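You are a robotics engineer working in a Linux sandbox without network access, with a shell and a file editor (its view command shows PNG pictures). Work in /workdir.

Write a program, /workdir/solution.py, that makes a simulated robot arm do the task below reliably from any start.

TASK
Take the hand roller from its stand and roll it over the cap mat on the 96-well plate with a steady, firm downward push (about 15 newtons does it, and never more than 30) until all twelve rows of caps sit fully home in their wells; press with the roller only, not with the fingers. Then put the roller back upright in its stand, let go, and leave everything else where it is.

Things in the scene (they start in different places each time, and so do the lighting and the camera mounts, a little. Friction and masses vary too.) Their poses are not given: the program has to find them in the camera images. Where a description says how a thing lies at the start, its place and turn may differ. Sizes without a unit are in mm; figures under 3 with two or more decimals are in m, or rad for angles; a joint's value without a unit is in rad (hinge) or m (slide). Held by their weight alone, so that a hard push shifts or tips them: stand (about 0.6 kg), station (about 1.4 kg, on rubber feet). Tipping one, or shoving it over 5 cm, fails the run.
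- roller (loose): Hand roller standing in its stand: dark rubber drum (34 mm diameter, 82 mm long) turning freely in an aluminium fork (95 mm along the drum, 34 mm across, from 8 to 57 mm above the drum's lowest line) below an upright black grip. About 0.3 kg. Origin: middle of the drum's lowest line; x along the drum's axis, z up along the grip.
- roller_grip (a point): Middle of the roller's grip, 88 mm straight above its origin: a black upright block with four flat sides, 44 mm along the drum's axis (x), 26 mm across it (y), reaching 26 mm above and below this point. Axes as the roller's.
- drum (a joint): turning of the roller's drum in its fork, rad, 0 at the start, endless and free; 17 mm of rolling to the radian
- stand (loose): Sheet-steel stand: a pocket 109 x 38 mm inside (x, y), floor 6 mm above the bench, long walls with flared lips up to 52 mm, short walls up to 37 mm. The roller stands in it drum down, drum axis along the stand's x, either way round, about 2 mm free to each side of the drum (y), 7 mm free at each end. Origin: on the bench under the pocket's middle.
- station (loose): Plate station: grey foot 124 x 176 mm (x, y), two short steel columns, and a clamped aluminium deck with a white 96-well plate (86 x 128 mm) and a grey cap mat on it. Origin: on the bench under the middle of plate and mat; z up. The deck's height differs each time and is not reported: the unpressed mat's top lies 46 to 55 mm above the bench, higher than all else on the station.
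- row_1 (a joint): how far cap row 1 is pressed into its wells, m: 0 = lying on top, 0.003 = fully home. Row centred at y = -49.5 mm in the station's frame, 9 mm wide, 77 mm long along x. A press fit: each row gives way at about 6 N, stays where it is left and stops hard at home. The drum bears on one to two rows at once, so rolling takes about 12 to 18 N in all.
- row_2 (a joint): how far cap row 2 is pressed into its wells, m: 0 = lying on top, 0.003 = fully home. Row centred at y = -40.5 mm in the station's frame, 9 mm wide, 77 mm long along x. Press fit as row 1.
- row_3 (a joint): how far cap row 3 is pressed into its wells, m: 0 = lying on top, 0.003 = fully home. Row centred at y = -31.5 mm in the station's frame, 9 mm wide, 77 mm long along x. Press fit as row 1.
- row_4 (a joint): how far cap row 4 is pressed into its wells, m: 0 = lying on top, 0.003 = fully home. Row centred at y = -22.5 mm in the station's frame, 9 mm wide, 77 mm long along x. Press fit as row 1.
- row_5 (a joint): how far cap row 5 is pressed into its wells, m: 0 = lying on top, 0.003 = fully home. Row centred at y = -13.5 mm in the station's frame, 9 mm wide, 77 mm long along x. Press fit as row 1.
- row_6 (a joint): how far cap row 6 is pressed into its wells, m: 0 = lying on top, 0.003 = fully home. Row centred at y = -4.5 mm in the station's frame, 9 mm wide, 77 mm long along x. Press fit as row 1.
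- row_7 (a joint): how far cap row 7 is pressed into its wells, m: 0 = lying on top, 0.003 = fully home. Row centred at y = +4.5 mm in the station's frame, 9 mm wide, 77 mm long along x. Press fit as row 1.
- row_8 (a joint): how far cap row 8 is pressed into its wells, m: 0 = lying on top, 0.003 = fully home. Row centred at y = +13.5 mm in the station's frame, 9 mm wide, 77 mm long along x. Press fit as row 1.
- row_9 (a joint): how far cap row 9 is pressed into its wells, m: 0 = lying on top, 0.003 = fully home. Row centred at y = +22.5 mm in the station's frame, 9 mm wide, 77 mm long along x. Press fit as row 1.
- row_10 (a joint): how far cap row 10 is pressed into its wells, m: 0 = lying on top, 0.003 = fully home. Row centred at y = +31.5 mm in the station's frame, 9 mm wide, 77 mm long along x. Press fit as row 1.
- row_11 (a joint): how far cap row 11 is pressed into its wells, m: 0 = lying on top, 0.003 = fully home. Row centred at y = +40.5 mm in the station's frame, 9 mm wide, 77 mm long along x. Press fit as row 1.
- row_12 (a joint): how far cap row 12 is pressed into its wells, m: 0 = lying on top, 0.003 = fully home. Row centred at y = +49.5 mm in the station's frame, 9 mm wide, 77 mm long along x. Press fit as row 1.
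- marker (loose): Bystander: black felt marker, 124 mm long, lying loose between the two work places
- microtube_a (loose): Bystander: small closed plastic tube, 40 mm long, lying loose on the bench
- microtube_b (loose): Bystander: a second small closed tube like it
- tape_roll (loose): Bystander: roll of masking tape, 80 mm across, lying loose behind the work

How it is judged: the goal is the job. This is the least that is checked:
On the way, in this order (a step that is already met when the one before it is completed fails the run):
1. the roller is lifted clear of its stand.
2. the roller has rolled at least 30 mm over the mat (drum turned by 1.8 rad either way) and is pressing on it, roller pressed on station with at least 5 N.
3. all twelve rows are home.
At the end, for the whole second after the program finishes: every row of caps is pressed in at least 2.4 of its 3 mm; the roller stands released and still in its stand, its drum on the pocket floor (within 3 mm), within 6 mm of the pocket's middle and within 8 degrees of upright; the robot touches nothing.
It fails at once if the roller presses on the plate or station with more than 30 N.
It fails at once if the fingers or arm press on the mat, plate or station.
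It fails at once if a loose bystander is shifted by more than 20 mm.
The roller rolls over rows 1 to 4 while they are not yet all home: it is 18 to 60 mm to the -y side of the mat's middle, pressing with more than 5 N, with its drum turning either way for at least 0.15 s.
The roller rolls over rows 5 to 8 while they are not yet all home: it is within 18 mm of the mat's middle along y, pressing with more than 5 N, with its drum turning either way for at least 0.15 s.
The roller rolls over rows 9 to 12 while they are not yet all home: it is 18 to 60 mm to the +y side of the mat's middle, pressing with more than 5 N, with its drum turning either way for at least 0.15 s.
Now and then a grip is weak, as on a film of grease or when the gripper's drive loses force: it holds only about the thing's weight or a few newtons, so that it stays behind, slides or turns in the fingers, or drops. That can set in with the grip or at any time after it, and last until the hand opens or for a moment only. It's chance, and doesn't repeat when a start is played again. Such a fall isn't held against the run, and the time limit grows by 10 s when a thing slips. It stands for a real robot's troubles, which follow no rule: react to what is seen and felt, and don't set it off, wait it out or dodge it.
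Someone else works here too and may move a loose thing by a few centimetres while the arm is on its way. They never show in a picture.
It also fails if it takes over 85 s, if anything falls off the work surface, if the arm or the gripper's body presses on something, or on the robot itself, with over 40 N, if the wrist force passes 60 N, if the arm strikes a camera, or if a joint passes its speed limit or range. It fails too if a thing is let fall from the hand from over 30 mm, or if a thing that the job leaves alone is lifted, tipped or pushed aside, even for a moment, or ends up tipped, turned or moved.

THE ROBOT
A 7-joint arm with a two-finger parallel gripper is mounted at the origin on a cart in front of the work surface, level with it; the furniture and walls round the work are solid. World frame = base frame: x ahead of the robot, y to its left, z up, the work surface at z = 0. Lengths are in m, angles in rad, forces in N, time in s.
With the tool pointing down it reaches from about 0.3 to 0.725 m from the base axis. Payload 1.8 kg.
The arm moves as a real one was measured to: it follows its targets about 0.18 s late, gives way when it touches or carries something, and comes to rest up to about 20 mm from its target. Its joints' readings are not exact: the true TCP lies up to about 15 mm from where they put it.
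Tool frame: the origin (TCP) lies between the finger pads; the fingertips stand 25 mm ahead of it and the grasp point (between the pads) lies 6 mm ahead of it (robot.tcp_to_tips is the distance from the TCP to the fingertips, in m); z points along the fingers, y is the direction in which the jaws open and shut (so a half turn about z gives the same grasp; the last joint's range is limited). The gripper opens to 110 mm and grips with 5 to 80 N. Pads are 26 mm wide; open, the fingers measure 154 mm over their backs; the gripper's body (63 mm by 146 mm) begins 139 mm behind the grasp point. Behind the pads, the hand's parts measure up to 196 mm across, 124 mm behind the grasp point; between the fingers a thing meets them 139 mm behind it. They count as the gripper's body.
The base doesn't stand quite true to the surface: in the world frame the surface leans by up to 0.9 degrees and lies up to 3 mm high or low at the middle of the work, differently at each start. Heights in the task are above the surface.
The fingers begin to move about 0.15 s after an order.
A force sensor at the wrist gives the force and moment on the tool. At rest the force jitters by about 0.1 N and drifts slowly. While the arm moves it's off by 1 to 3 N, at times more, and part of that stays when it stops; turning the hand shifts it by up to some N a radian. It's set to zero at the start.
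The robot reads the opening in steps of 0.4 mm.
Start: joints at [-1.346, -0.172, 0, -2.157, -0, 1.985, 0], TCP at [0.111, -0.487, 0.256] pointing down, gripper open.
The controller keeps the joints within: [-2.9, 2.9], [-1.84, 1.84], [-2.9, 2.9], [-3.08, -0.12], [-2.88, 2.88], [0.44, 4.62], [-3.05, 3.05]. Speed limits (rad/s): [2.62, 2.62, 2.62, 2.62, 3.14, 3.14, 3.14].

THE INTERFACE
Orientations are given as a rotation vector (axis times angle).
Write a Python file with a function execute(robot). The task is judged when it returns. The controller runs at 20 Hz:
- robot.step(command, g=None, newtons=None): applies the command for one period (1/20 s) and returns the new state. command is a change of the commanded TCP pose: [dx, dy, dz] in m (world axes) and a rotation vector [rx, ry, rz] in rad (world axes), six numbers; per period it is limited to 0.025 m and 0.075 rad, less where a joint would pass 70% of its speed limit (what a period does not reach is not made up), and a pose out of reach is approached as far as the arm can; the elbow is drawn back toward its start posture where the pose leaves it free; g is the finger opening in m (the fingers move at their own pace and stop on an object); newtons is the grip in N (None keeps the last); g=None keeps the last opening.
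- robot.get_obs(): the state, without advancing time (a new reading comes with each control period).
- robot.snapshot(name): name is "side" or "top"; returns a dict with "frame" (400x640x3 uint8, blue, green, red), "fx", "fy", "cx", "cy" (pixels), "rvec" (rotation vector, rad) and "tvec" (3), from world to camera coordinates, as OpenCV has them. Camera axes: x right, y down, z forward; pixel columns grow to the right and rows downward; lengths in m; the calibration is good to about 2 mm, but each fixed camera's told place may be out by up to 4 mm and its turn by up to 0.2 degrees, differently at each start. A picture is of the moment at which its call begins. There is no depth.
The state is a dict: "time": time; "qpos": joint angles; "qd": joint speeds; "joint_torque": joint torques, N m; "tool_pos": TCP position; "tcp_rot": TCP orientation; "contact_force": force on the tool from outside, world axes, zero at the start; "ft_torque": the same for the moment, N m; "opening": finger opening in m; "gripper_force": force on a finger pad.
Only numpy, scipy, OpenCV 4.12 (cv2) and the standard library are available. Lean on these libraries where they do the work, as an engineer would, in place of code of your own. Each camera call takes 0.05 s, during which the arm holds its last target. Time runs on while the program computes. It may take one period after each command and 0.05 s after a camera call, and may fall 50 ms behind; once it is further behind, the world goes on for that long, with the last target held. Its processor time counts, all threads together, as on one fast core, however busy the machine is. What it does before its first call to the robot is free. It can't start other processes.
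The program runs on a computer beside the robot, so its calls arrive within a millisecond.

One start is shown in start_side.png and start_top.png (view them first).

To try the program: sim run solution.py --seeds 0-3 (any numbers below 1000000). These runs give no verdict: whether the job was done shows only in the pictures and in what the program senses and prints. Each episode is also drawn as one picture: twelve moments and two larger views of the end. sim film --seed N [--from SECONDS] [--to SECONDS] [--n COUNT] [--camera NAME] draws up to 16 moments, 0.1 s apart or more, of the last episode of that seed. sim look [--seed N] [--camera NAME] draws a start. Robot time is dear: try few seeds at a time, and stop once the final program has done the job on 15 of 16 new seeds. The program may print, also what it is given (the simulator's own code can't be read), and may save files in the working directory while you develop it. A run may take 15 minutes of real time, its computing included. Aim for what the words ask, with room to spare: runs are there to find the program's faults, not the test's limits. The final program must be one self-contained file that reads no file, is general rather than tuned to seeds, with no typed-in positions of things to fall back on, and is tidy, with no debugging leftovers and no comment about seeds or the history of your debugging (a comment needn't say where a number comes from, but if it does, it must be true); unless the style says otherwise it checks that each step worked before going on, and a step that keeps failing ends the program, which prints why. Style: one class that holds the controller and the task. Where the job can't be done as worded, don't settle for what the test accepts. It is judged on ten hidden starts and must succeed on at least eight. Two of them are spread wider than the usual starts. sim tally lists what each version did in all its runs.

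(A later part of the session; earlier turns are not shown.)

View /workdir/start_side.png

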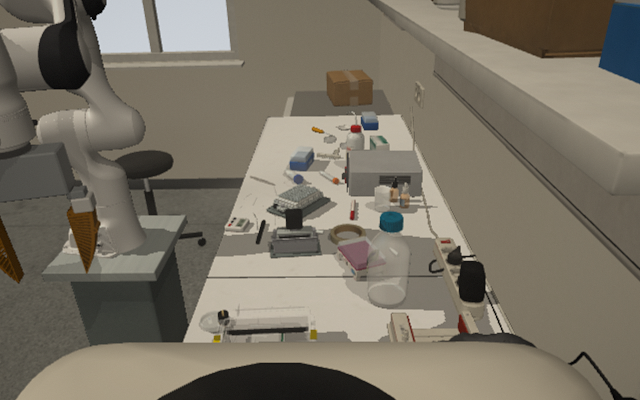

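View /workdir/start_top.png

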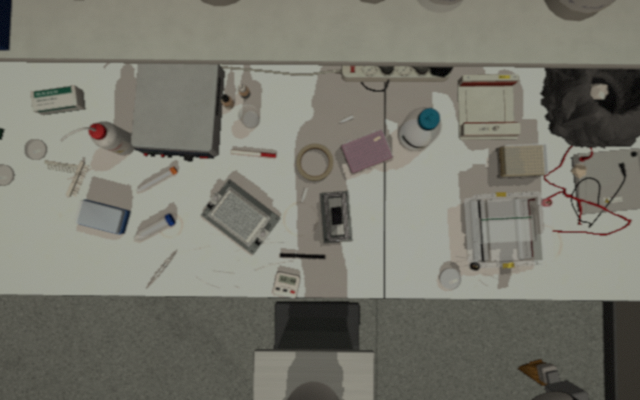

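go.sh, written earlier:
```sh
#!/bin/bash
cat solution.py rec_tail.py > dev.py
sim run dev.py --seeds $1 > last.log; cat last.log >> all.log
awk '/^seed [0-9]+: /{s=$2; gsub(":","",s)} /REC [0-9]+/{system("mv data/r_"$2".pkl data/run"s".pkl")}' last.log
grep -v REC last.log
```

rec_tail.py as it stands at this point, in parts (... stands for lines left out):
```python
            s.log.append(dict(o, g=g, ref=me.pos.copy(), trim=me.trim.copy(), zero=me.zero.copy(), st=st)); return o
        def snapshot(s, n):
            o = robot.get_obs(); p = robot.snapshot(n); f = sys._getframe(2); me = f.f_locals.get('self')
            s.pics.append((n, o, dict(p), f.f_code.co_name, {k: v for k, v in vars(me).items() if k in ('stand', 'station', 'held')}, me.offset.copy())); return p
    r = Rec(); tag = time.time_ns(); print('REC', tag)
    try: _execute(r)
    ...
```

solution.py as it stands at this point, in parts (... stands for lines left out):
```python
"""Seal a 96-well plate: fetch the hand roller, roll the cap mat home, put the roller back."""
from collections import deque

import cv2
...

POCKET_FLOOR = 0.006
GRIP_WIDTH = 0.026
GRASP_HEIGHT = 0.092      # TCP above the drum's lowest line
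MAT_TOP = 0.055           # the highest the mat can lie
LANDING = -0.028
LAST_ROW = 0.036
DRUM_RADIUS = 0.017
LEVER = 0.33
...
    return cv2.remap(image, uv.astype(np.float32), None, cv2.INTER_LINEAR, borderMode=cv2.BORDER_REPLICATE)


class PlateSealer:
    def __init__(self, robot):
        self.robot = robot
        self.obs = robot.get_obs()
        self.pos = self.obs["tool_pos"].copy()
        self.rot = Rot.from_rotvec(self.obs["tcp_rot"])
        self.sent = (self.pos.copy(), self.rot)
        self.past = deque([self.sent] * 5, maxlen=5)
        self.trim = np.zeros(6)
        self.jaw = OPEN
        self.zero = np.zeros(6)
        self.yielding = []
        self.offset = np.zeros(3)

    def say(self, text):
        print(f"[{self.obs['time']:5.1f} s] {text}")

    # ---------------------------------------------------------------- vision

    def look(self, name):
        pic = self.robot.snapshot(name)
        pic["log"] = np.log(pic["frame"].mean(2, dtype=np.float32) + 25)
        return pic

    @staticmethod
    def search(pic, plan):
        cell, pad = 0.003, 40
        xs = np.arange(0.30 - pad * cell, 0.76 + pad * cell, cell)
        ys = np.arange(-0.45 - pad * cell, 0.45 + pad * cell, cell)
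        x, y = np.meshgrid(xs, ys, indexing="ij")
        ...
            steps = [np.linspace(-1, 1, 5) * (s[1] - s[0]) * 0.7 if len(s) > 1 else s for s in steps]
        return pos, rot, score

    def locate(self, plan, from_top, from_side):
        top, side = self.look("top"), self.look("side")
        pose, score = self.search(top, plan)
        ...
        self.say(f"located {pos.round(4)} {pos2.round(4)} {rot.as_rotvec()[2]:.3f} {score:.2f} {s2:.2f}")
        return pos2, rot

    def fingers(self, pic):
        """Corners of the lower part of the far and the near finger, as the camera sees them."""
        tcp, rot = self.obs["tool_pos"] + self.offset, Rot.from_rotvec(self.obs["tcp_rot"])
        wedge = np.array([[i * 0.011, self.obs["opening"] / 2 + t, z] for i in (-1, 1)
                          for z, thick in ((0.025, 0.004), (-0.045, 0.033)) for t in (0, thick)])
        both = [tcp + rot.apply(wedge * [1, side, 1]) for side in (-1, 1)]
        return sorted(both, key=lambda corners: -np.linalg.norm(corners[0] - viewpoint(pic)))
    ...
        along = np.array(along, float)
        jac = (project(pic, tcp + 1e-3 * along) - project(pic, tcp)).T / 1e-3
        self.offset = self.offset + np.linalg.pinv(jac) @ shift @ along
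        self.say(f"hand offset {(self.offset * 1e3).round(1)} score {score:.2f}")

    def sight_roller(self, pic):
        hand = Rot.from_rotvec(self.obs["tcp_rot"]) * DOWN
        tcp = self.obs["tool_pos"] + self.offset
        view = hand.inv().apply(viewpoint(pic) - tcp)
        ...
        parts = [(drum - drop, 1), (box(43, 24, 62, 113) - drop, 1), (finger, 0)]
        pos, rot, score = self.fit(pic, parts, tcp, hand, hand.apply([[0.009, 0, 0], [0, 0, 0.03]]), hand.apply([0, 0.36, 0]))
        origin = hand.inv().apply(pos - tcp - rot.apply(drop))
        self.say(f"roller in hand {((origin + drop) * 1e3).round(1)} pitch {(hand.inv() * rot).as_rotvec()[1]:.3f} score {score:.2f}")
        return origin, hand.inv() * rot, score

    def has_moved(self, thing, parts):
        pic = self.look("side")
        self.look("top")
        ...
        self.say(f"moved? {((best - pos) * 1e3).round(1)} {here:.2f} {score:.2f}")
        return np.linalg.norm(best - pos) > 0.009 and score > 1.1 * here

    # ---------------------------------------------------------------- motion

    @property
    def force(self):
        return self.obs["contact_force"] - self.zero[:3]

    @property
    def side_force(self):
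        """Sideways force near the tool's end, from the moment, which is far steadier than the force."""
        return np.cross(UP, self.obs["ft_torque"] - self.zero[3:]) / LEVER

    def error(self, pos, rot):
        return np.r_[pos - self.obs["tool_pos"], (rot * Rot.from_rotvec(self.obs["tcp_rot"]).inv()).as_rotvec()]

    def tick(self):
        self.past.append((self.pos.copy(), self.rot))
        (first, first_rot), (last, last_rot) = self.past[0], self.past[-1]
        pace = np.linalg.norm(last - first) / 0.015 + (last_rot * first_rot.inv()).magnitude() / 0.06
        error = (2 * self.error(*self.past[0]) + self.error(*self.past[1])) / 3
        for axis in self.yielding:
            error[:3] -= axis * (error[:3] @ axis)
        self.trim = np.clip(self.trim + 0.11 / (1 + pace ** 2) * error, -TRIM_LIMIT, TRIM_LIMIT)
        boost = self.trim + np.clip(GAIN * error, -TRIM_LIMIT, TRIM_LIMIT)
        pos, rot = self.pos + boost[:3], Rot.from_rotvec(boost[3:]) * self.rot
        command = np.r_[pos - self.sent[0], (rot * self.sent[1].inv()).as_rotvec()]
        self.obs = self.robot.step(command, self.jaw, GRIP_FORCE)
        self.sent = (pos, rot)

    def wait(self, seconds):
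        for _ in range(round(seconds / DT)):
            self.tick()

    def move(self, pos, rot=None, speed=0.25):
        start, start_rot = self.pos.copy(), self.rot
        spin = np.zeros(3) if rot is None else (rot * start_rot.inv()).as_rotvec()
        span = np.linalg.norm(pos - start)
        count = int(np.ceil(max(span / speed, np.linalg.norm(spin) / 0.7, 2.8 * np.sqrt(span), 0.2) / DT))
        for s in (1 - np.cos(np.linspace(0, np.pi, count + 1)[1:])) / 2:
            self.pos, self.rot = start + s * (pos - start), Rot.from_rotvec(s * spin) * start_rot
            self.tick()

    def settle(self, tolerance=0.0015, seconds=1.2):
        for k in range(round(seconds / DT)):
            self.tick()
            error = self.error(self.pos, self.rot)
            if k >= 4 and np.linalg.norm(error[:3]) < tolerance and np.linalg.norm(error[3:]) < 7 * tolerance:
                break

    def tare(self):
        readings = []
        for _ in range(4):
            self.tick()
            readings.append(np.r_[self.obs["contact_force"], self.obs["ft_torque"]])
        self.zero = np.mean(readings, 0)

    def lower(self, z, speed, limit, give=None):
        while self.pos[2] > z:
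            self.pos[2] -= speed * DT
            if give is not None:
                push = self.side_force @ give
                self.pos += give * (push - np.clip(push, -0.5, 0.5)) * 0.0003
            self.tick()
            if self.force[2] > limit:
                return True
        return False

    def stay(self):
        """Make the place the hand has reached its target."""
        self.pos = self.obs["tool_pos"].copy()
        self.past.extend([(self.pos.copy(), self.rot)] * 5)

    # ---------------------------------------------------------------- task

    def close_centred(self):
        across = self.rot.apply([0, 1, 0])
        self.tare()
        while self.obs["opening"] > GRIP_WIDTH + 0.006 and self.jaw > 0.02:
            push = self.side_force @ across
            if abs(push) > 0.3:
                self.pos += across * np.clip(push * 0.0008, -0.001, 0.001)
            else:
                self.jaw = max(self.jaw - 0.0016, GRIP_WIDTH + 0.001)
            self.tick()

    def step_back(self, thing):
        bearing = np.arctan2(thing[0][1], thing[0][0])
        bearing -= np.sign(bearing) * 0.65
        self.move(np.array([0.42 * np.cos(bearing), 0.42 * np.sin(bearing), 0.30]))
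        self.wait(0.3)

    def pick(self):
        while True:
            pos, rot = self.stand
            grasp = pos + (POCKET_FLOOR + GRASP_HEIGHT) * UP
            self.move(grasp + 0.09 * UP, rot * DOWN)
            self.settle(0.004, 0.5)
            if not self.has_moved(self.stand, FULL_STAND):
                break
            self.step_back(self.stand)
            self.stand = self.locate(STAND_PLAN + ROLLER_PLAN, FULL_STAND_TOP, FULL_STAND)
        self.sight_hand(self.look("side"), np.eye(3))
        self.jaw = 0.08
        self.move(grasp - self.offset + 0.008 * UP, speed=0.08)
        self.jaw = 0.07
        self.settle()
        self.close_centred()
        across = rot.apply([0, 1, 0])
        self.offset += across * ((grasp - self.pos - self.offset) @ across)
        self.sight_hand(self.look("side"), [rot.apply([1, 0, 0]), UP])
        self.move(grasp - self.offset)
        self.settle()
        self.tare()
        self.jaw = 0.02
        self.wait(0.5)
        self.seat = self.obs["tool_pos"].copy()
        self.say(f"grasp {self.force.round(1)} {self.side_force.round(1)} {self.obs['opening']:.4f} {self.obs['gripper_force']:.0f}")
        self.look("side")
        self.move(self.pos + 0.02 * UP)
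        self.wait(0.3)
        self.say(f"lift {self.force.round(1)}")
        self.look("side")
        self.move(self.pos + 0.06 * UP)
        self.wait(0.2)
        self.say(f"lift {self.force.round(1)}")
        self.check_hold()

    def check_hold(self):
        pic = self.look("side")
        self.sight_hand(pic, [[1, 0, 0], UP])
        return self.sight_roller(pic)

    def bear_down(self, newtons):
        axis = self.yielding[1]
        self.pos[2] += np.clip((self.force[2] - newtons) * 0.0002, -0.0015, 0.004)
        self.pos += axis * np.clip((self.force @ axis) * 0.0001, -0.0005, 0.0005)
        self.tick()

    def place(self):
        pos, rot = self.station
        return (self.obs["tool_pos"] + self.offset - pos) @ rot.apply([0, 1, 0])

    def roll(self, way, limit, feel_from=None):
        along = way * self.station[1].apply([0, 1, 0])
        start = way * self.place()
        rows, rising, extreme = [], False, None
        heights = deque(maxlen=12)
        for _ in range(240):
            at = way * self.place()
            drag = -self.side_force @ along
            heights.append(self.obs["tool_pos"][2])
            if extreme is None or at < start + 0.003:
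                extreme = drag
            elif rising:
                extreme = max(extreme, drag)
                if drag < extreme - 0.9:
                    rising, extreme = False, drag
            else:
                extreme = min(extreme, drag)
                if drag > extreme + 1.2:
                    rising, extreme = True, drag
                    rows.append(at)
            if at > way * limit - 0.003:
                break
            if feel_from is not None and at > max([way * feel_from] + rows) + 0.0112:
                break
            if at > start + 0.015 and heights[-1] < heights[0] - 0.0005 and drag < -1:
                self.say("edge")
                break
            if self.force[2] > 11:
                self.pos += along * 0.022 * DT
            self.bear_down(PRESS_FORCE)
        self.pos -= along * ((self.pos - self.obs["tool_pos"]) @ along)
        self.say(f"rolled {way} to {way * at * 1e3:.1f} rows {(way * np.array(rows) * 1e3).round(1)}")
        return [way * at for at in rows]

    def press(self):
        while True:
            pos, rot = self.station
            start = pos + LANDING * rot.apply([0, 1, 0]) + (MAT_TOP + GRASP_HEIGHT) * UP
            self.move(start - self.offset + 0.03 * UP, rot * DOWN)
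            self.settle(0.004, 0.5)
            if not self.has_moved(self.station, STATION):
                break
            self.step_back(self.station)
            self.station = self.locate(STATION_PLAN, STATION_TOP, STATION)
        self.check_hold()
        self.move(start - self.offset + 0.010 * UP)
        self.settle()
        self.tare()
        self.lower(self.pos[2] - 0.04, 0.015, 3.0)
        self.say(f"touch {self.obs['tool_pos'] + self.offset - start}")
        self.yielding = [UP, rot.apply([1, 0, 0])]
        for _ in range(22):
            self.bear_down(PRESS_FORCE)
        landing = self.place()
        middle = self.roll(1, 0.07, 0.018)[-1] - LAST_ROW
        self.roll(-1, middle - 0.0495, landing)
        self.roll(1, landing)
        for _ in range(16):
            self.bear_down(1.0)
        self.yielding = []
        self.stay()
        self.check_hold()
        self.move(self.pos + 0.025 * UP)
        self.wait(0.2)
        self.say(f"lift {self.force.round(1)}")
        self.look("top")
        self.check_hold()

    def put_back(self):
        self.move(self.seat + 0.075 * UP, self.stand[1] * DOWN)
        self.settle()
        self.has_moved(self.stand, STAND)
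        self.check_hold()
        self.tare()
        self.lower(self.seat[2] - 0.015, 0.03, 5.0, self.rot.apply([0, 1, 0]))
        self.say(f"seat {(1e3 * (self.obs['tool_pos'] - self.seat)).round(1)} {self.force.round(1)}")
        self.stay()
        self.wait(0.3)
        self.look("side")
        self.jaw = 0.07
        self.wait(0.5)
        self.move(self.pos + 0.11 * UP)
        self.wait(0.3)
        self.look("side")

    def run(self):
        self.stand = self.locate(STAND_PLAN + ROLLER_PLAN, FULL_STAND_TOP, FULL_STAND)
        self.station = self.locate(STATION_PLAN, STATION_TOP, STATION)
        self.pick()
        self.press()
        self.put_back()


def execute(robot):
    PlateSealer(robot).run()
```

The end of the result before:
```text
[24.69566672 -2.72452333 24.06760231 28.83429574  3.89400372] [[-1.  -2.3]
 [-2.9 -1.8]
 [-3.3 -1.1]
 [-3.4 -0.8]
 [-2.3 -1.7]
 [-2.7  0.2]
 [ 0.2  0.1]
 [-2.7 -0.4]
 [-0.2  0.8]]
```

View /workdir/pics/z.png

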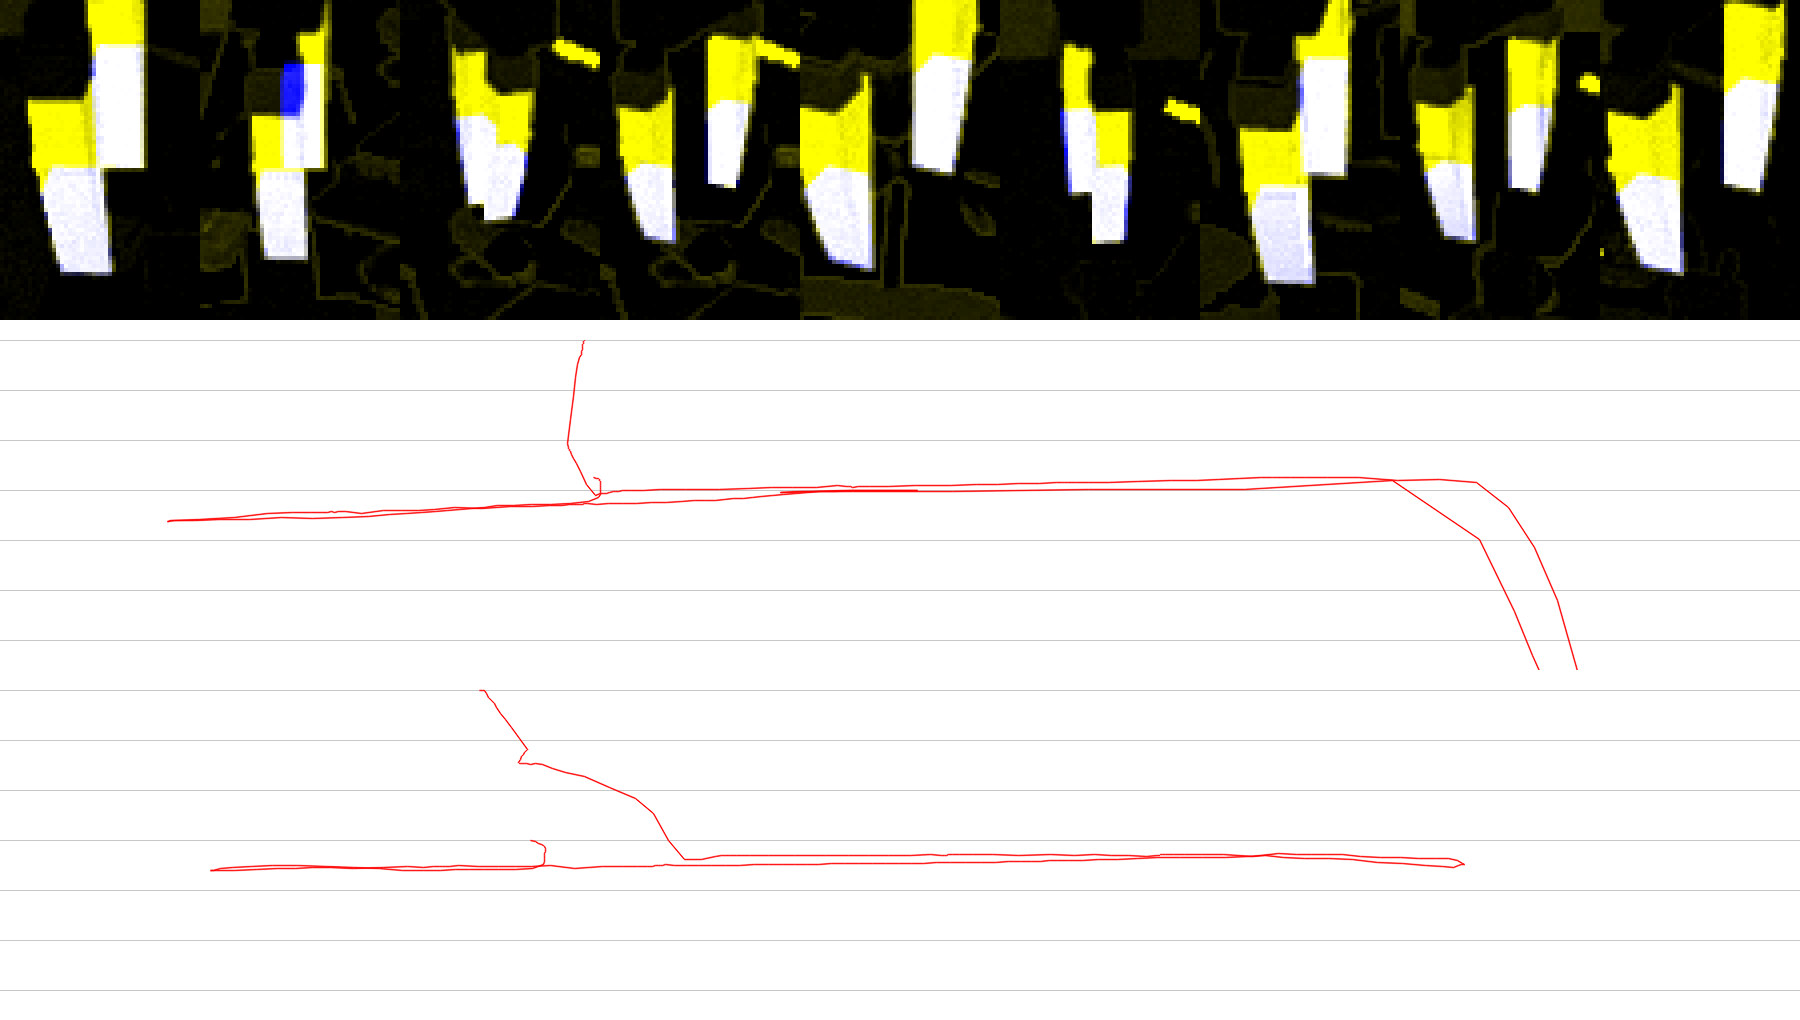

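```bash
cd /workdir; cp solution.py v2.py; python3 - <<'E'
s=open('solution.py').read()
head=s[:s.index("class PlateSealer")]
vision=s[s.index("    def look(self"):s.index("    def locate(self")]
fing=s[s.index("    def fingers(self"):s.index("    def has_moved(self")]
fing=fing.replace('''[[i * 0.011, self.obs["opening"] / 2 + t, z] for i in (-1, 1)
                          for z, thick in ((0.025, 0.004), (-0.045, 0.033)) for t in (0, thick)]''','''[[x, self.obs["opening"] / 2 + y, z] for x in (-0.0125, 0.0125)
                          for y, z in ((0.0015, 0.025), (0.004, 0.025), (0.0025, -0.035), (0.0325, -0.035))]''')
fing=fing.replace('''score {score:.2f}")

    def sight_roller''','''score {score:.2f}")
        return score > 0.5

    def sight_roller''')
head=head.replace("LAST_ROW = 0.036","LAST_ROW = 0.038").replace("GRASP_HEIGHT = 0.092 ","GRASP_HEIGHT = 0.094 ")
s=head+'''class PlateSealer:
    def __init__(self, robot):
        self.robot = robot
        self.obs = robot.get_obs()
        self.pos = self.obs["tool_pos"].copy()
        self.rot = Rot.from_rotvec(self.obs["tcp_rot"])
        self.sent = (self.pos.copy(), self.rot)
        self.past = deque([self.sent] * 5, maxlen=5)
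        self.trim = np.zeros(6)
        self.rolling = None
        self.jaw = OPEN
        self.zero = np.zeros(6)
        self.offset = np.zeros(3)
        self.held = None
        self.things = {}
        self.sealed = False
        self.finished = False

    def say(self, text):
        print(f"[{self.obs['time']:5.1f} s] {text}")

    def fail(self, text):
        self.say(text)
        return False

    # ---------------------------------------------------------------- vision

'''+vision+'''    def locate(self, name):
        plan, from_top, from_side = MODELS[name]
        top, side = self.look("top"), self.look("side")
        known = self.things.get(name)
        if known and name == "stand":
            plan, from_top = STAND_PLAN, from_top[:1]
        pose, score = self.search(top, plan)
        if score < 0.36:
            raise RuntimeError(f"cannot find the {name}")
        pos, rot, _ = self.fit(top, from_top, pose[:3], turn(pose[3]), [[0.004, 0, 0], [0, 0.004, 0]], 0.06 * UP)
        bias = known["bias"] if known else self.fit(side, from_side, pos, rot, [[0.018, 0, 0], [0, 0, 0.018]])[0] - pos
        self.things[name] = dict(pos=pos + bias, rot=rot, bias=bias, picture=side)
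        self.say(f"{name} at {(pos + bias).round(4)} bias {(bias * 1e3).round(1)} yaw {rot.as_rotvec()[2]:.3f} score {score:.2f}")

    def has_moved(self, name, pic):
        """Whether the thing's edges have left the pixels they had when it was last seen."""
        thing, reach = self.things[name], 24
        corners = np.vstack([corners for corners, _ in (STATION if name == "station" else STAND)])
        hull = cv2.convexHull(project(pic, thing["rot"].apply(corners) + thing["pos"]).astype(np.int32))
        mask = cv2.fillConvexPoly(np.zeros_like(pic["log"]), hull, 1)
        u, v, w, h = cv2.boundingRect(hull)
        edges = []
        for image in (thing["picture"]["log"], pic["log"]):
            slope = np.dstack(np.gradient(cv2.GaussianBlur(image, (0, 0), 0.6)))
            edges.append(slope / (np.linalg.norm(slope, axis=2, keepdims=True) + 0.03))
        before = (edges[0] * mask[..., None])[v:v + h, u:u + w]
        now = np.pad(edges[1], ((reach, reach), (reach, reach), (0, 0)))[v:v + h + 2 * reach, u:u + w + 2 * reach]
        _, score, _, spot = cv2.minMaxLoc(cv2.matchTemplate(now, before, cv2.TM_CCORR_NORMED))
        self.say(f"{name} moved? {np.array(spot) - reach} {score:.2f}")
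        return np.hypot(spot[0] - reach, spot[1] - reach) > 1

'''+fing+'''    # ---------------------------------------------------------------- motion

    @property
    def force(self):
        return self.obs["contact_force"] - self.zero[:3]

    @property
    def side_force(self):
        """Sideways force near the tool's end, from the moment, which is far steadier than the force."""
        return np.cross(UP, self.obs["ft_torque"] - self.zero[3:]) / LEVER

    @property
    def dropped(self):
        return self.held is not None and self.obs["opening"] < 0.017

    def error(self, pos, rot):
        return np.r_[pos - self.obs["tool_pos"], (rot * Rot.from_rotvec(self.obs["tcp_rot"]).inv()).as_rotvec()]

    def tick(self):
        self.past.append((self.pos.copy(), self.rot))
        (first, first_rot), (last, last_rot) = self.past[0], self.past[-1]
        error = (2 * self.error(*self.past[0]) + self.error(*self.past[1])) / 3
        pace = np.linalg.norm(last - first) / 0.012 + (last_rot * first_rot.inv()).magnitude() / 0.06
        gain, rate = GAIN, 0.11 / (1 + pace ** 2)
        if self.rolling is not None:
            error[:3] = self.rolling * (error[:3] @ self.rolling)
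            gain, rate = GAIN * [0, 0, 0, 1, 1, 1], 0.07
        self.trim = np.clip(self.trim + rate * error, -TRIM_LIMIT, TRIM_LIMIT)
        boost = self.trim + np.clip(gain * error, -TRIM_LIMIT, TRIM_LIMIT)
        pos, rot = self.pos + boost[:3], Rot.from_rotvec(boost[3:]) * self.rot
        command = np.r_[pos - self.sent[0], (rot * self.sent[1].inv()).as_rotvec()]
        self.obs = self.robot.step(command, self.jaw, GRIP_FORCE)
        self.sent = (pos, rot)

    def wait(self, seconds):
        for _ in range(round(seconds / DT)):
            self.tick()

    def stay(self):
        """Make the place the hand has reached its target."""
        self.pos = self.obs["tool_pos"].copy()
        self.past.extend([(self.pos.copy(), self.rot)] * 5)

    def move(self, pos, rot=None, speed=0.25, limit=np.inf):
        start, start_rot = self.pos.copy(), self.rot
        spin = np.zeros(3) if rot is None else (rot * start_rot.inv()).as_rotvec()
        span = np.linalg.norm(pos - start)
        count = int(np.ceil(max(span / speed, np.linalg.norm(spin) / 0.7, 3 * np.sqrt(span), 0.2) / DT))
        for s in (1 - np.cos(np.linspace(0, np.pi, count + 1)[1:])) / 2:
            self.pos, self.rot = start + s * (pos - start), Rot.from_rotvec(s * spin) * start_rot
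            self.tick()
            if self.force[2] > limit:
                self.stay()
                return False
            if self.dropped:
                return False
        return True

    def rise(self, height):
        return self.move(self.pos + height * UP)

    def settle(self, tolerance=0.0015, seconds=1.2):
        for k in range(round(seconds / DT)):
            self.tick()
            error = self.error(self.pos, self.rot)
            if k >= 4 and np.linalg.norm(error[:3]) < tolerance and np.linalg.norm(error[3:]) < 7 * tolerance:
                break

    def tare(self):
        readings = []
        for _ in range(3):
            self.tick()
            readings.append(np.r_[self.obs["contact_force"], self.obs["ft_torque"]])
        self.zero = np.mean(readings, 0)

    def lower(self, z, speed, limit, give=None):
        while self.pos[2] > z and not self.dropped:
            self.pos[2] -= speed * DT
            if give is not None:
                push = self.side_force @ give
                self.pos += give * (push - np.clip(push, -0.5, 0.5)) * 0.0003
            self.tick()
            if self.force[2] > limit:
                return True
        return False

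    def step_back(self, pos):
        bearing = np.arctan2(pos[1], pos[0])
        bearing -= np.sign(bearing) * 0.65
        self.move(np.array([0.42 * np.cos(bearing), 0.42 * np.sin(bearing), 0.26]))
        self.wait(0.3)

    def look_again(self, name, why):
        self.say(why)
        self.step_back(self.things[name]["pos"])
        self.locate(name)
        return False

    # ---------------------------------------------------------------- holding the roller

    def hand_pose(self, pos, rot):
        """Target of the arm that puts the held roller at this pose."""
        origin, tilt = self.held
        hand = rot * tilt.inv()
        return pos - hand.apply(origin) - self.offset, hand * DOWN

    def check_hold(self, pic):
        """Measure how the roller sits in the hand; true if it sits as it was meant to be gripped."""
        if self.dropped:
            return False
        self.sight_hand(pic, [self.rot.apply([1, 0, 0]), UP])
        origin, tilt, score = self.sight_roller(pic)
        if score > 0.45:
            self.held = (origin, tilt if tilt.magnitude() > 0.07 else LEVEL)
        slid = self.held[0] - SEATED[0]
        return (score > 0.45 and abs(slid[0]) < 0.008 and abs(slid[2]) < 0.005 and tilt.magnitude() < 0.07
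                and self.obs["gripper_force"] > GRIP_FORCE / 2)

    def grip(self, width=GRIP_WIDTH):
        self.jaw = width - 0.005
        self.wait(0.3)
        self.jaw = 0.005
        self.wait(0.2)
        return abs(self.obs["opening"] - width) < 0.005 and self.obs["gripper_force"] > GRIP_FORCE / 2

    def close_centred(self):
        across = self.rot.apply([0, 1, 0])
        self.tare()
        for _ in range(120):
            push = self.side_force @ across
            if abs(push) > 0.3:
                self.pos += across * np.clip(push * 0.0008, -0.001, 0.001)
            elif self.obs["opening"] < GRIP_WIDTH + 0.006:
                return True
            else:
                self.jaw = max(self.jaw - 0.0016, GRIP_WIDTH + 0.004)
            self.tick()
        return False

    def let_go(self):
        self.held, self.jaw = None, 0.07
        self.wait(0.5)
        self.rise(0.10)

    def pick(self):
        stand = self.things["stand"]
        grasp, rot = stand["pos"] + (POCKET_FLOOR + GRASP_HEIGHT) * UP, stand["rot"]
        self.jaw = OPEN
        self.move(grasp + 0.09 * UP, rot * DOWN)
        self.settle(0.004, 0.5)
        self.tare()
        pic = self.look("side")
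        if self.has_moved("stand", pic):
            return self.look_again("stand", "the stand has been moved")
        if not self.sight_hand(pic, np.eye(3)):
            return self.fail("cannot see the fingers")
        self.jaw = 0.08
        if not self.move(grasp - self.offset + 0.008 * UP, speed=0.08, limit=6):
            self.rise(0.09)
            return self.look_again("stand", "the fingers met something on the way to the grip")
        self.jaw = 0.07
        self.settle()
        self.close_centred()
        across = rot.apply([0, 1, 0])
        self.offset += across * ((grasp - self.pos - self.offset) @ across)
        self.sight_hand(self.look("side"), [rot.apply([1, 0, 0]), UP])
        self.move(grasp - self.offset)
        self.settle(0.002)
        if not self.grip():
            self.let_go()
            return self.look_again("stand", "the grip did not take")
        self.held = SEATED
        stand["offset"] = self.offset + across * ((grasp - self.obs["tool_pos"] - self.offset) @ across)
        stand["floor"] = self.obs["tool_pos"][2] + self.offset[2] - GRASP_HEIGHT
        self.say(f"grasp {self.force.round(1)} {self.side_force.round(1)}")
        self.rise(0.078)
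        self.wait(0.3)
        stand["picture"] = self.look("side")
        if self.check_hold(stand["picture"]):
            return True
        if not self.dropped:
            self.say("the roller slid in the fingers: setting it back")
            self.put_back()
        return False

    # ---------------------------------------------------------------- rolling

    def bear_down(self, newtons):
        axis = np.cross(self.rolling, UP)
        self.pos[2] += np.clip((self.force[2] - newtons) * 0.0002, -0.0015, 0.004)
        self.pos += axis * np.clip((self.force @ axis) * 0.0001, -0.0005, 0.0005)
        self.tick()

    def place(self):
        """Where the hand is along the mat, by the arm's own readings."""
        station = self.things["station"]
        return (self.obs["tool_pos"] - station["pos"] + station["offset"]) @ self.rolling

    def roll(self, way, limit, feel_from=None):
        along = way * self.rolling
        start = way * self.place()
        rows, rising, extreme = [], False, None
        for _ in range(240):
            at, drag = way * self.place(), -self.side_force @ along
            self.track.append((way * at, self.obs["tool_pos"][2]))
            if at < start + 0.003:
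                extreme = drag
            elif rising:
                extreme = max(extreme, drag)
                if drag < extreme - 0.7:
                    rising, extreme = False, drag
            else:
                extreme = min(extreme, drag)
                if drag > extreme + 0.9:
                    rising, extreme = True, drag
                    rows.append(at)
            sunk = self.track[-12:][0][1] - self.track[-1][1]
            if self.obs["gripper_force"] < GRIP_FORCE / 2 or self.obs["tool_pos"][2] < self.mat - 0.0055 and abs(drag) < 5:
                return None
            if at > way * limit - 0.002:
                break
            if feel_from is not None and at > max([way * feel_from] + rows) + 0.0112 and drag < 2.2:
                break
            if at > start + 0.015 and sunk > 0.0004 and drag < -1.5:
                self.say("edge")
                rows.append(at - 0.022)
                break
            if (self.pos - self.obs["tool_pos"]) @ along < 0.012:
                self.pos += along * (0.016 if feel_from is not None and at > 0.015 else 0.026) * DT
            self.bear_down(np.clip(PRESS_FORCE - 3 * (drag - 7), 4, PRESS_FORCE))
        else:
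            return None
        self.pos -= along * ((self.pos - self.obs["tool_pos"]) @ along)
        self.past.extend([(self.pos.copy(), self.rot)] * 5)
        self.trim[:3] -= along * ((self.trim[:3] - self.free_trim) @ along + 0.004)
        self.say(f"rolled {way} to {way * at * 1e3:.1f} rows {(way * np.array(rows) * 1e3).round(1)}")
        return [way * at for at in rows]

    def rows_home(self, middle):
        places, heights = np.array(self.track).T
        spots = middle + np.linspace(-0.045, 0.045, 31)
        under = np.abs(places - spots[:, None]) < 0.002
        lowest = np.where(under, heights, np.inf).min(1)
        if np.isinf(lowest).any():
            return False
        level = np.polyval(np.polyfit(spots, lowest, 2), spots)
        self.say(f"flat {1e3 * (lowest - level).max():.2f} depth {1e3 * (self.mat - level[6]):.2f}")
        return (lowest - level).max() < 0.0003

    def roll_mat(self):
        station = self.things["station"]
        self.track = []
        for _ in range(22):
            self.bear_down(PRESS_FORCE)
        landing = self.place()
        if "middle" in station:
            rows = self.roll(1, station["middle"] + 0.050)
        else:
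            rows = self.roll(1, 0.075, 0.018)
            if rows:
                station["middle"] = rows[-1] - LAST_ROW
        if rows is None or "middle" not in station:
            return False
        if self.roll(-1, station["middle"] - 0.050) is None or self.roll(1, station["middle"] - 0.03) is None:
            return False
        return self.rows_home(station["middle"])

    def regrip(self):
        """Open the fingers a little round the roller as it stands on the mat, and grip it anew."""
        self.say("gripping the roller anew")
        hand = Rot.from_rotvec(self.obs["tcp_rot"]) * DOWN
        drum = self.obs["tool_pos"] + hand.apply(self.held[0])
        self.jaw = GRIP_WIDTH + 0.007
        self.wait(0.4)
        self.move(drum + GRASP_HEIGHT * UP, self.things["station"]["rot"] * DOWN)
        self.settle(0.002, 0.8)
        self.held = SEATED
        self.grip()

    def seal(self):
        station = self.things["station"]
        rot, along = station["rot"], station["rot"].apply([0, 1, 0])
        start = station["pos"] + LANDING * along + MAT_TOP * UP
        if not self.move(*self.hand_pose(start + 0.028 * UP, rot)):
            return False
        self.settle(0.004, 0.5)
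        pic = self.look("side")
        if self.has_moved("station", pic):
            return self.look_again("station", "the station has been moved")
        firm = self.check_hold(pic)
        station.setdefault("offset", self.offset.copy())
        self.tare()
        self.move(*self.hand_pose(start + 0.012 * UP, rot), limit=5)
        if not self.lower(self.pos[2] - 0.045, 0.015, 3.0):
            self.rise(0.06)
            return self.fail("found no mat under the roller")
        for _ in range(4):
            if not firm:
                self.stay()
                self.regrip()
                self.lower(self.pos[2] - 0.02, 0.015, 4.0)
            if not self.sealed:
                self.mat = self.obs["tool_pos"][2]
                self.rolling, self.free_trim = along, self.trim[:3].copy()
                self.sealed = self.roll_mat()
                for _ in range(14):
                    self.bear_down(1.0)
                self.rolling = None
            self.stay()
            firm = self.check_hold(self.look("side"))
            if firm and self.sealed:
                self.rise(0.012)
                self.wait(0.3)
                firm = self.check_hold(self.look("side"))
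                if firm:
                    return self.rise(0.022)
                self.lower(self.pos[2] - 0.025, 0.015, 2.0)
            if self.dropped:
                return False
        raise RuntimeError("the roller keeps slipping, or the rows will not go home")

    # ---------------------------------------------------------------- putting back

    def put_back(self):
        stand = self.things["stand"]
        rot = stand["rot"]
        self.offset = stand["offset"].copy()
        floor = np.r_[stand["pos"][:2], stand["floor"]]
        if not self.move(*self.hand_pose(floor + 0.075 * UP, rot)):
            return False
        self.settle(0.003, 0.6)
        pic = self.look("side")
        if self.has_moved("stand", pic):
            return self.look_again("stand", "the stand has been moved")
        self.check_hold(pic)
        across = rot.apply([0, 1, 0])
        for nudge in (0.0, 0.005, -0.005):
            seat, hand = self.hand_pose(floor + rot.apply([nudge, 0, 0]), rot)
            self.move(seat + 0.06 * UP, hand)
            self.settle(0.002, 0.8)
            self.tare()
            touched = self.lower(seat[2] + 0.006, 0.03, 5.0, across) or self.lower(seat[2] - 0.03, 0.012, 4.0, across)
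            if self.dropped:
                return False
            self.stay()
            self.say(f"seat {(1e3 * (self.pos - seat)).round(1)} {self.force.round(1)}")
            if touched and self.pos[2] < seat[2] + 0.008:
                self.wait(0.2)
                self.let_go()
                self.step_back(stand["pos"])
                self.look("top")
                self.look("side")
                self.finished = self.sealed
                return True
            self.move(np.r_[self.pos[:2], seat[2] + 0.06])
        return self.look_again("stand", "the roller does not go into the pocket")

    def recover(self):
        self.say("dropped")
        self.held = None
        self.stay()
        self.rise(0.08)
        self.step_back(self.pos)
        self.look("top")
        self.look("side")
        raise RuntimeError("dropped")

    def run(self):
        failures = Counter()
        self.locate("stand")
        self.locate("station")
        while not self.finished:
            if self.dropped:
                step = self.recover
            elif self.held is None:
                step = self.pick
            else:
                step = self.put_back if self.sealed else self.seal
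            failures[step] += not step()
            if failures[step] > 3:
                raise RuntimeError(f"the step '{step.__name__}' keeps failing")
        self.say("done")


def execute(robot):
    sealer = PlateSealer(robot)
    try:
        sealer.run()
    except RuntimeError as why:
        sealer.say(f"giving up: {why}")
'''
s=s.replace("import deque","import Counter, deque").replace("\n\ndef turn(",'''MODELS = {"stand": (STAND_PLAN + ROLLER_PLAN, FULL_STAND_TOP, FULL_STAND), "station": (STATION_PLAN, STATION_TOP, STATION)}
LEVEL = Rot.identity()
SEATED = (-GRASP_HEIGHT * UP, LEVEL)


def turn(''')
s=s.replace("self.things[name] = dict(pos=pos + bias, rot=rot, bias=bias, picture=side)",'''kept = {key: known[key] for key in ("offset", "floor") if known and key in known}
        self.things[name] = dict(kept, pos=pos + bias, rot=rot, bias=bias, picture=side)''')
open('solution.py','w').write(s)
r=open('rec_tail.py').read()
r=r.replace("{k: v for k, v in vars(me).items() if k in ('stand', 'station', 'held')}","dict({k: (v['pos'], v['rot']) for k, v in me.things.items()}, held=me.held)")
open('rec_tail.py','w').write(r)
E
./go.sh 0-3
```

```text
seed 0: ran (35.64 s, 0.34 s of it while the program computed)
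  peaks (forces smoothed over 0.04 s; joint_speed as a share of its limit): {'wrist_N': 16.19, 'joint_speed': 0.29}
  printed:
    [  0.0 s] stand at [0.4886 0.2467 0.0016] bias [-5.6  0.   1.6] yaw 0.205 score 0.78
    [  0.0 s] station at [ 0.5329 -0.2514  0.0026] bias [-2.8  0.   2.6] yaw -0.423 score 0.76
    [  4.3 s] stand moved? [0 0] 0.74
    [  4.3 s] hand offset [-9.5 -0.9 -1.2] score 0.86
    [  7.2 s] hand offset [-7.9 -0.5 -2.2] score 0.87
    [  8.3 s] grasp [-0.4 -0.3  1.5] [-0.8 -0.8  0. ]
    [  9.4 s] hand offset [-7.9 -0.5 -1.4] score 0.87
    [  9.4 s] roller in hand [3.2 0.  4.5] pitch -0.004 score 0.78
    [ 11.9 s] station moved? [0 0] 0.36
    [ 11.9 s] hand offset [-3.3 -2.6  3.5] score 0.88
    [ 11.9 s] roller in hand [ 5.6 -0.   4.3] pitch -0.028 score 0.74
    [ 18.0 s] rolled 1 to 39.5 rows [-18.1  -8.5   0.2  10.1  18.3  26.9]
    [ 21.9 s] rolled -1 to -59.3 rows [-23.8 -30.2 -38.4 -48.7]
    [ 22.7 s] rolled 1 to -42.4 rows []
    [ 22.7 s] flat 0.05 depth 3.62
    [ 23.4 s] hand offset [-3.2 -2.6  4.7] score 0.89
    [ 23.4 s] roller in hand [4.6 0.  3.9] pitch -0.018 score 0.73
    [ 24.1 s] hand offset [-3.2 -2.6  4.7] score 0.88
    [ 24.1 s] roller in hand [ 4.2 -0.   3.6] pitch -0.018 score 0.74
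    [ 27.1 s] stand moved? [0 0] 0.80
    [ 27.1 s] hand offset [-7.4  1.  -2.3] score 0.87
    [ 27.1 s] roller in hand [1.9 0.  5.2] pitch 0.008 score 0.78
    [ 30.5 s] seat [-0.5 -0.3  5. ] [-2.5 -0.8 10.7]
    [ 34.2 s] done
seed 1: ran (36.92 s, 0.32 s of it while the program computed)
  peaks (forces smoothed over 0.04 s; joint_speed as a share of its limit): {'wrist_N': 16.51, 'joint_speed': 0.22}
  printed:
    [  0.0 s] stand at [ 0.4933 -0.2587 -0.0061] bias [ 4.5  0.  -6.1] yaw -0.085 score 0.80
    [  0.0 s] station at [ 0.571   0.2155 -0.0054] bias [ 4.3  0.  -5.4] yaw 0.059 score 0.71
    [  3.1 s] stand moved? [0 0] 0.76
    [  3.1 s] hand offset [-0.6 -0.3 -0.5] score 0.81
    [  7.8 s] hand offset [-2.4  8.9 -5.4] score 0.84
    [  9.0 s] grasp [-1.  -0.   0.2] [-1.1 -0.3  0. ]
    [ 10.2 s] hand offset [-1.2  8.8 -5.4] score 0.86
    [ 10.2 s] roller in hand [2.7 0.  4.1] pitch -0.026 score 0.75
    [ 12.6 s] station moved? [0 0] 0.71
    [ 12.6 s] hand offset [-4.3  8.6 -7.7] score 0.84
    [ 12.6 s] roller in hand [0.2 0.  4.2] pitch 0.020 score 0.80
    [ 19.2 s] rolled 1 to 51.5 rows [-24.4 -16.   -4.8   1.8  11.1  20.8  30.1  31.4  39.3]
    [ 23.3 s] rolled -1 to -47.7 rows [-22.9 -36.5]
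    [ 23.9 s] rolled 1 to -30.3 rows []
    [ 23.9 s] flat 0.04 depth 3.42
    [ 24.6 s] hand offset [-3.6  8.6 -7.7] score 0.83
    [ 24.6 s] roller in hand [-1.1 -0.   4.2] pitch 0.027 score 0.81
    [ 25.3 s] hand offset [-4.3  8.6 -8.5] score 0.82
    [ 25.3 s] roller in hand [ 1.1 -0.   4.3] pitch 0.014 score 0.79
    [ 28.3 s] stand moved? [0 0] 0.87
    [ 28.3 s] hand offset [-1.8  9.2 -5.4] score 0.86
    [ 28.3 s] roller in hand [3.4 0.  4.4] pitch -0.005 score 0.77
    [ 31.8 s] seat [-0.1  0.2  4.3] [-1.6  0.1  9.9]
    [ 35.5 s] done
seed 2: stopped at 95.01 s: out of time (95.01 s, 0.54 s of it while the program computed)
  peaks (forces smoothed over 0.04 s; joint_speed as a share of its limit): {'wrist_N': 16.74, 'joint_speed': 0.29}; upsets: ['station was moved 19 mm at 24.7 s']
  printed:
    [  0.0 s] stand at [ 0.4829  0.2181 -0.0037] bias [-6.8  0.  -3.7] yaw -0.397 score 0.82
    [  0.0 s] station at [ 0.5083 -0.1318 -0.0053] bias [-3.   0.  -5.3] yaw -0.085 score 0.68
    [  4.1 s] stand moved? [0 0] 0.85
    [  4.1 s] hand offset [-8.5  0.   1.7] score 0.83
    [  8.0 s] hand offset [-8.5  0.   1.7] score 0.85
    [ 10.0 s] grasp [-0.6  0.1  1. ] [-0.4 -0.4  0. ]
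    [ 11.2 s] hand offset [-8.5  0.   1.7] score 0.85
    [ 11.2 s] roller in hand [4.6 0.  7.5] pitch -0.028 score 0.79
    [ 11.2 s] the roller slid in the fingers: setting it back
    [ 12.0 s] stand moved? [0 0] 0.86
    [ 12.0 s] hand offset [-8.4  0.4  1.7] score 0.84
    [ 12.0 s] roller in hand [ 4.7 -0.   8.1] pitch -0.026 score 0.79
    [ 15.2 s] seat [-0.1  0.5 10.7] [-2.9  0.7  6.9]
    [ 18.7 s] seat [-0.8  0.3 10.6] [-2.8  0.9  9.4]
    [ 21.3 s] seat [-2.6 -1.3 42.3] [-1.8  0.5  7. ]
    [ 21.7 s] the roller does not go into the pocket
    [ 23.8 s] stand at [ 0.4836  0.2188 -0.0037] bias [-6.8  0.  -3.7] yaw -0.418 score 0.91
    [ 25.4 s] station moved? [6 2] 0.36
    [ 25.4 s] the station has been moved
    [ 27.6 s] station at [ 0.5247 -0.1405 -0.0053] bias [-3.   0.  -5.3] yaw -0.089 score 0.69
    [ 30.0 s] station moved? [0 0] 0.43
    [ 30.0 s] hand offset [-4.1 -0.   3.2] score 0.86
    [ 30.0 s] roller in hand [ 2.3 -0.   7.8] pitch 0.016 score 0.75
    [ 30.9 s] gripping the roller anew
    [ 37.7 s] rolled 1 to 43.5 rows [-13.8  -5.6   4.6  13.   21.7  31.9]
    [ 41.7 s] rolled -1 to -55.3 rows [-27.  -37.3 -47. ]
    [ 42.5 s] rolled 1 to -37.7 rows []
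    [ 42.5 s] flat 0.07 depth 3.30
    [ 43.2 s] hand offset [-4.7  0.   3.2] score 0.84
    [ 43.2 s] roller in hand [2.3 0.  0.1] pitch -0.003 score 0.78
    [ 43.9 s] hand offset [-4.7  0.   3.2] score 0.84
    [ 43.9 s] roller in hand [ 1.2 -0.   0. ] pitch 0.006 score 0.79
    [ 46.9 s] stand moved? [0 0] 0.74
    [ 46.9 s] hand offset [-8.4  0.4  0.9] score 0.86
    [ 46.9 s] roller in hand [-1.2 -0.  -0.6] pitch 0.005 score 0.81
    [ 50.2 s] seat [-0.3  0.1  9.3] [-1.4 -0.2  4.9]
    [ 53.8 s] seat [-0.6  0.3  9.1] [-2.3  0.3  7.6]
    [ 56.5 s] seat [-1.8 -1.1 40.4] [-1.2  1.1  6.5]
    [ 56.9 s] the roller does not go into the pocket
    [ 59.0 s] stand at [ 0.4837  0.2188 -0.0037] bias [-6.8  0.  -3.7] yaw -0.415 score 0.90
    [ 61.2 s] stand moved? [0 0] 0.75
    [ 61.2 s] hand offset [-7.6  0.   1. ] score 0.86
    [ 61.2 s] roller in hand [-1.3 -0.  -0.4] pitch 0.004 score 0.81
    [ 64.4 s] seat [ 0.1 -0.1  9.4] [-3.   0.3  8.7]
    [ 68.0 s] seat [-0.3 -0.   9.3] [-3.6  0.5 10.2]
    [ 70.7 s] seat [-1.8 -1.  40.5] [-1.6 -0.1  6.5]
    [ 71.1 s] the roller does not go into the pocket
    [ 73.2 s] stand at [ 0.4835  0.2188 -0.0037] bias [-6.8  0.  -3.7] yaw -0.420 score 0.91
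    [ 75.4 s] stand moved? [0 0] 0.75
    [ 75.4 s] hand offset [-8.4  0.4  1.7] score 0.85
    [ 75.4 s] roller in hand [-1.3 -0.  -1.2] pitch 0.010 score 0.81
    [ 78.6 s] seat [0.1 0.  9.3] [-2.1  0.4  8. ]
    [ 81.2 s] seat [ 0.5 -1.2 40.6] [-1.2  0.3  5.7]
    [ 83.6 s] seat [-1.9 -1.1 40.5] [-1.5  0.4  5.8]
    [ 84.1 s] the roller does not go into the pocket
    [ 86.1 s] stand at [ 0.4836  0.2191 -0.0037] bias [-6.8  0.  -3.7] yaw -0.418 score 0.91
    [ 88.3 s] stand moved? [0 0] 0.75
    [ 88.3 s] hand offset [-8.4  0.4  0.9] score 0.85
    [ 88.3 s] roller in hand [-0.8 -0.  -0.7] pitch 0.007 score 0.81
    [ 91.6 s] seat [-0.1  0.3  8.9] [-1.1  0.3  5.3]
seed 3: ran (40.53 s, 0.53 s of it while the program computed)
  peaks (forces smoothed over 0.04 s; joint_speed as a share of its limit): {'wrist_N': 16.16, 'joint_speed': 0.22}; upsets: ['station was moved 25 mm at 10.9 s']
  printed:
    [  0.0 s] stand at [ 0.4213 -0.1617 -0.0083] bias [ 3.1  0.  -8.3] yaw -0.305 score 0.78
    [  0.0 s] station at [ 0.5537  0.1596 -0.006 ] bias [ 2.8  0.  -6. ] yaw -0.053 score 0.70
    [  3.1 s] stand moved? [0 0] 0.42
    [  3.1 s] hand offset [-1.1 -0.7 -1.1] score 0.86
    [  7.0 s] hand offset [-1.8 -0.5 -1.9] score 0.88
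    [  9.0 s] grasp [-0.9  0.   0.8] [-0.9 -0.2  0. ]
    [ 10.1 s] hand offset [-1.2 -0.7 -1.1] score 0.89
    [ 10.1 s] roller in hand [ 4.2 -0.   3.3] pitch -0.041 score 0.74
    [ 12.2 s] station moved? [-4 -3] 0.32
    [ 12.2 s] the station has been moved
    [ 14.3 s] station at [ 0.5413  0.1808 -0.006 ] bias [ 2.8  0.  -6. ] yaw -0.056 score 0.69
    [ 16.8 s] station moved? [0 0] 0.33
    [ 16.8 s] hand offset [-5.5 -0.4 -6.2] score 0.87
    [ 16.8 s] roller in hand [2.7 0.  4.3] pitch -0.012 score 0.77
    [ 23.3 s] rolled 1 to 51.1 rows [-15.4  -5.6   3.8  12.2  21.2  30.   39.3]
    [ 27.3 s] rolled -1 to -48.8 rows [-27.3 -37.4]
    [ 28.1 s] rolled 1 to -30.0 rows []
    [ 28.1 s] flat 0.04 depth 3.49
    [ 28.8 s] hand offset [-4.7 -0.5 -6.2] score 0.85
    [ 28.8 s] roller in hand [ 2.5 -0.   4.3] pitch -0.013 score 0.76
    [ 29.5 s] hand offset [-4.7 -0.5 -6.2] score 0.86
    [ 29.5 s] roller in hand [1.8 0.  4.2] pitch -0.013 score 0.77
    [ 32.1 s] stand moved? [0 0] 0.74
    [ 32.1 s] hand offset [-1.5  0.3 -1.2] score 0.89
    [ 32.1 s] roller in hand [3.3 0.  3.4] pitch -0.021 score 0.74
    [ 35.5 s] seat [-0.1  0.1  3.8] [-2.4  1.4  9.8]
    [ 39.1 s] done
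seed 0 drawn, picture: /workdir/pics/film_32_0.png
seed 1 drawn, picture: /workdir/pics/film_32_1.png
seed 2 drawn, picture: /workdir/pics/film_32_2.png
seed 3 drawn, picture: /workdir/pics/film_32_3.png
4 run
```

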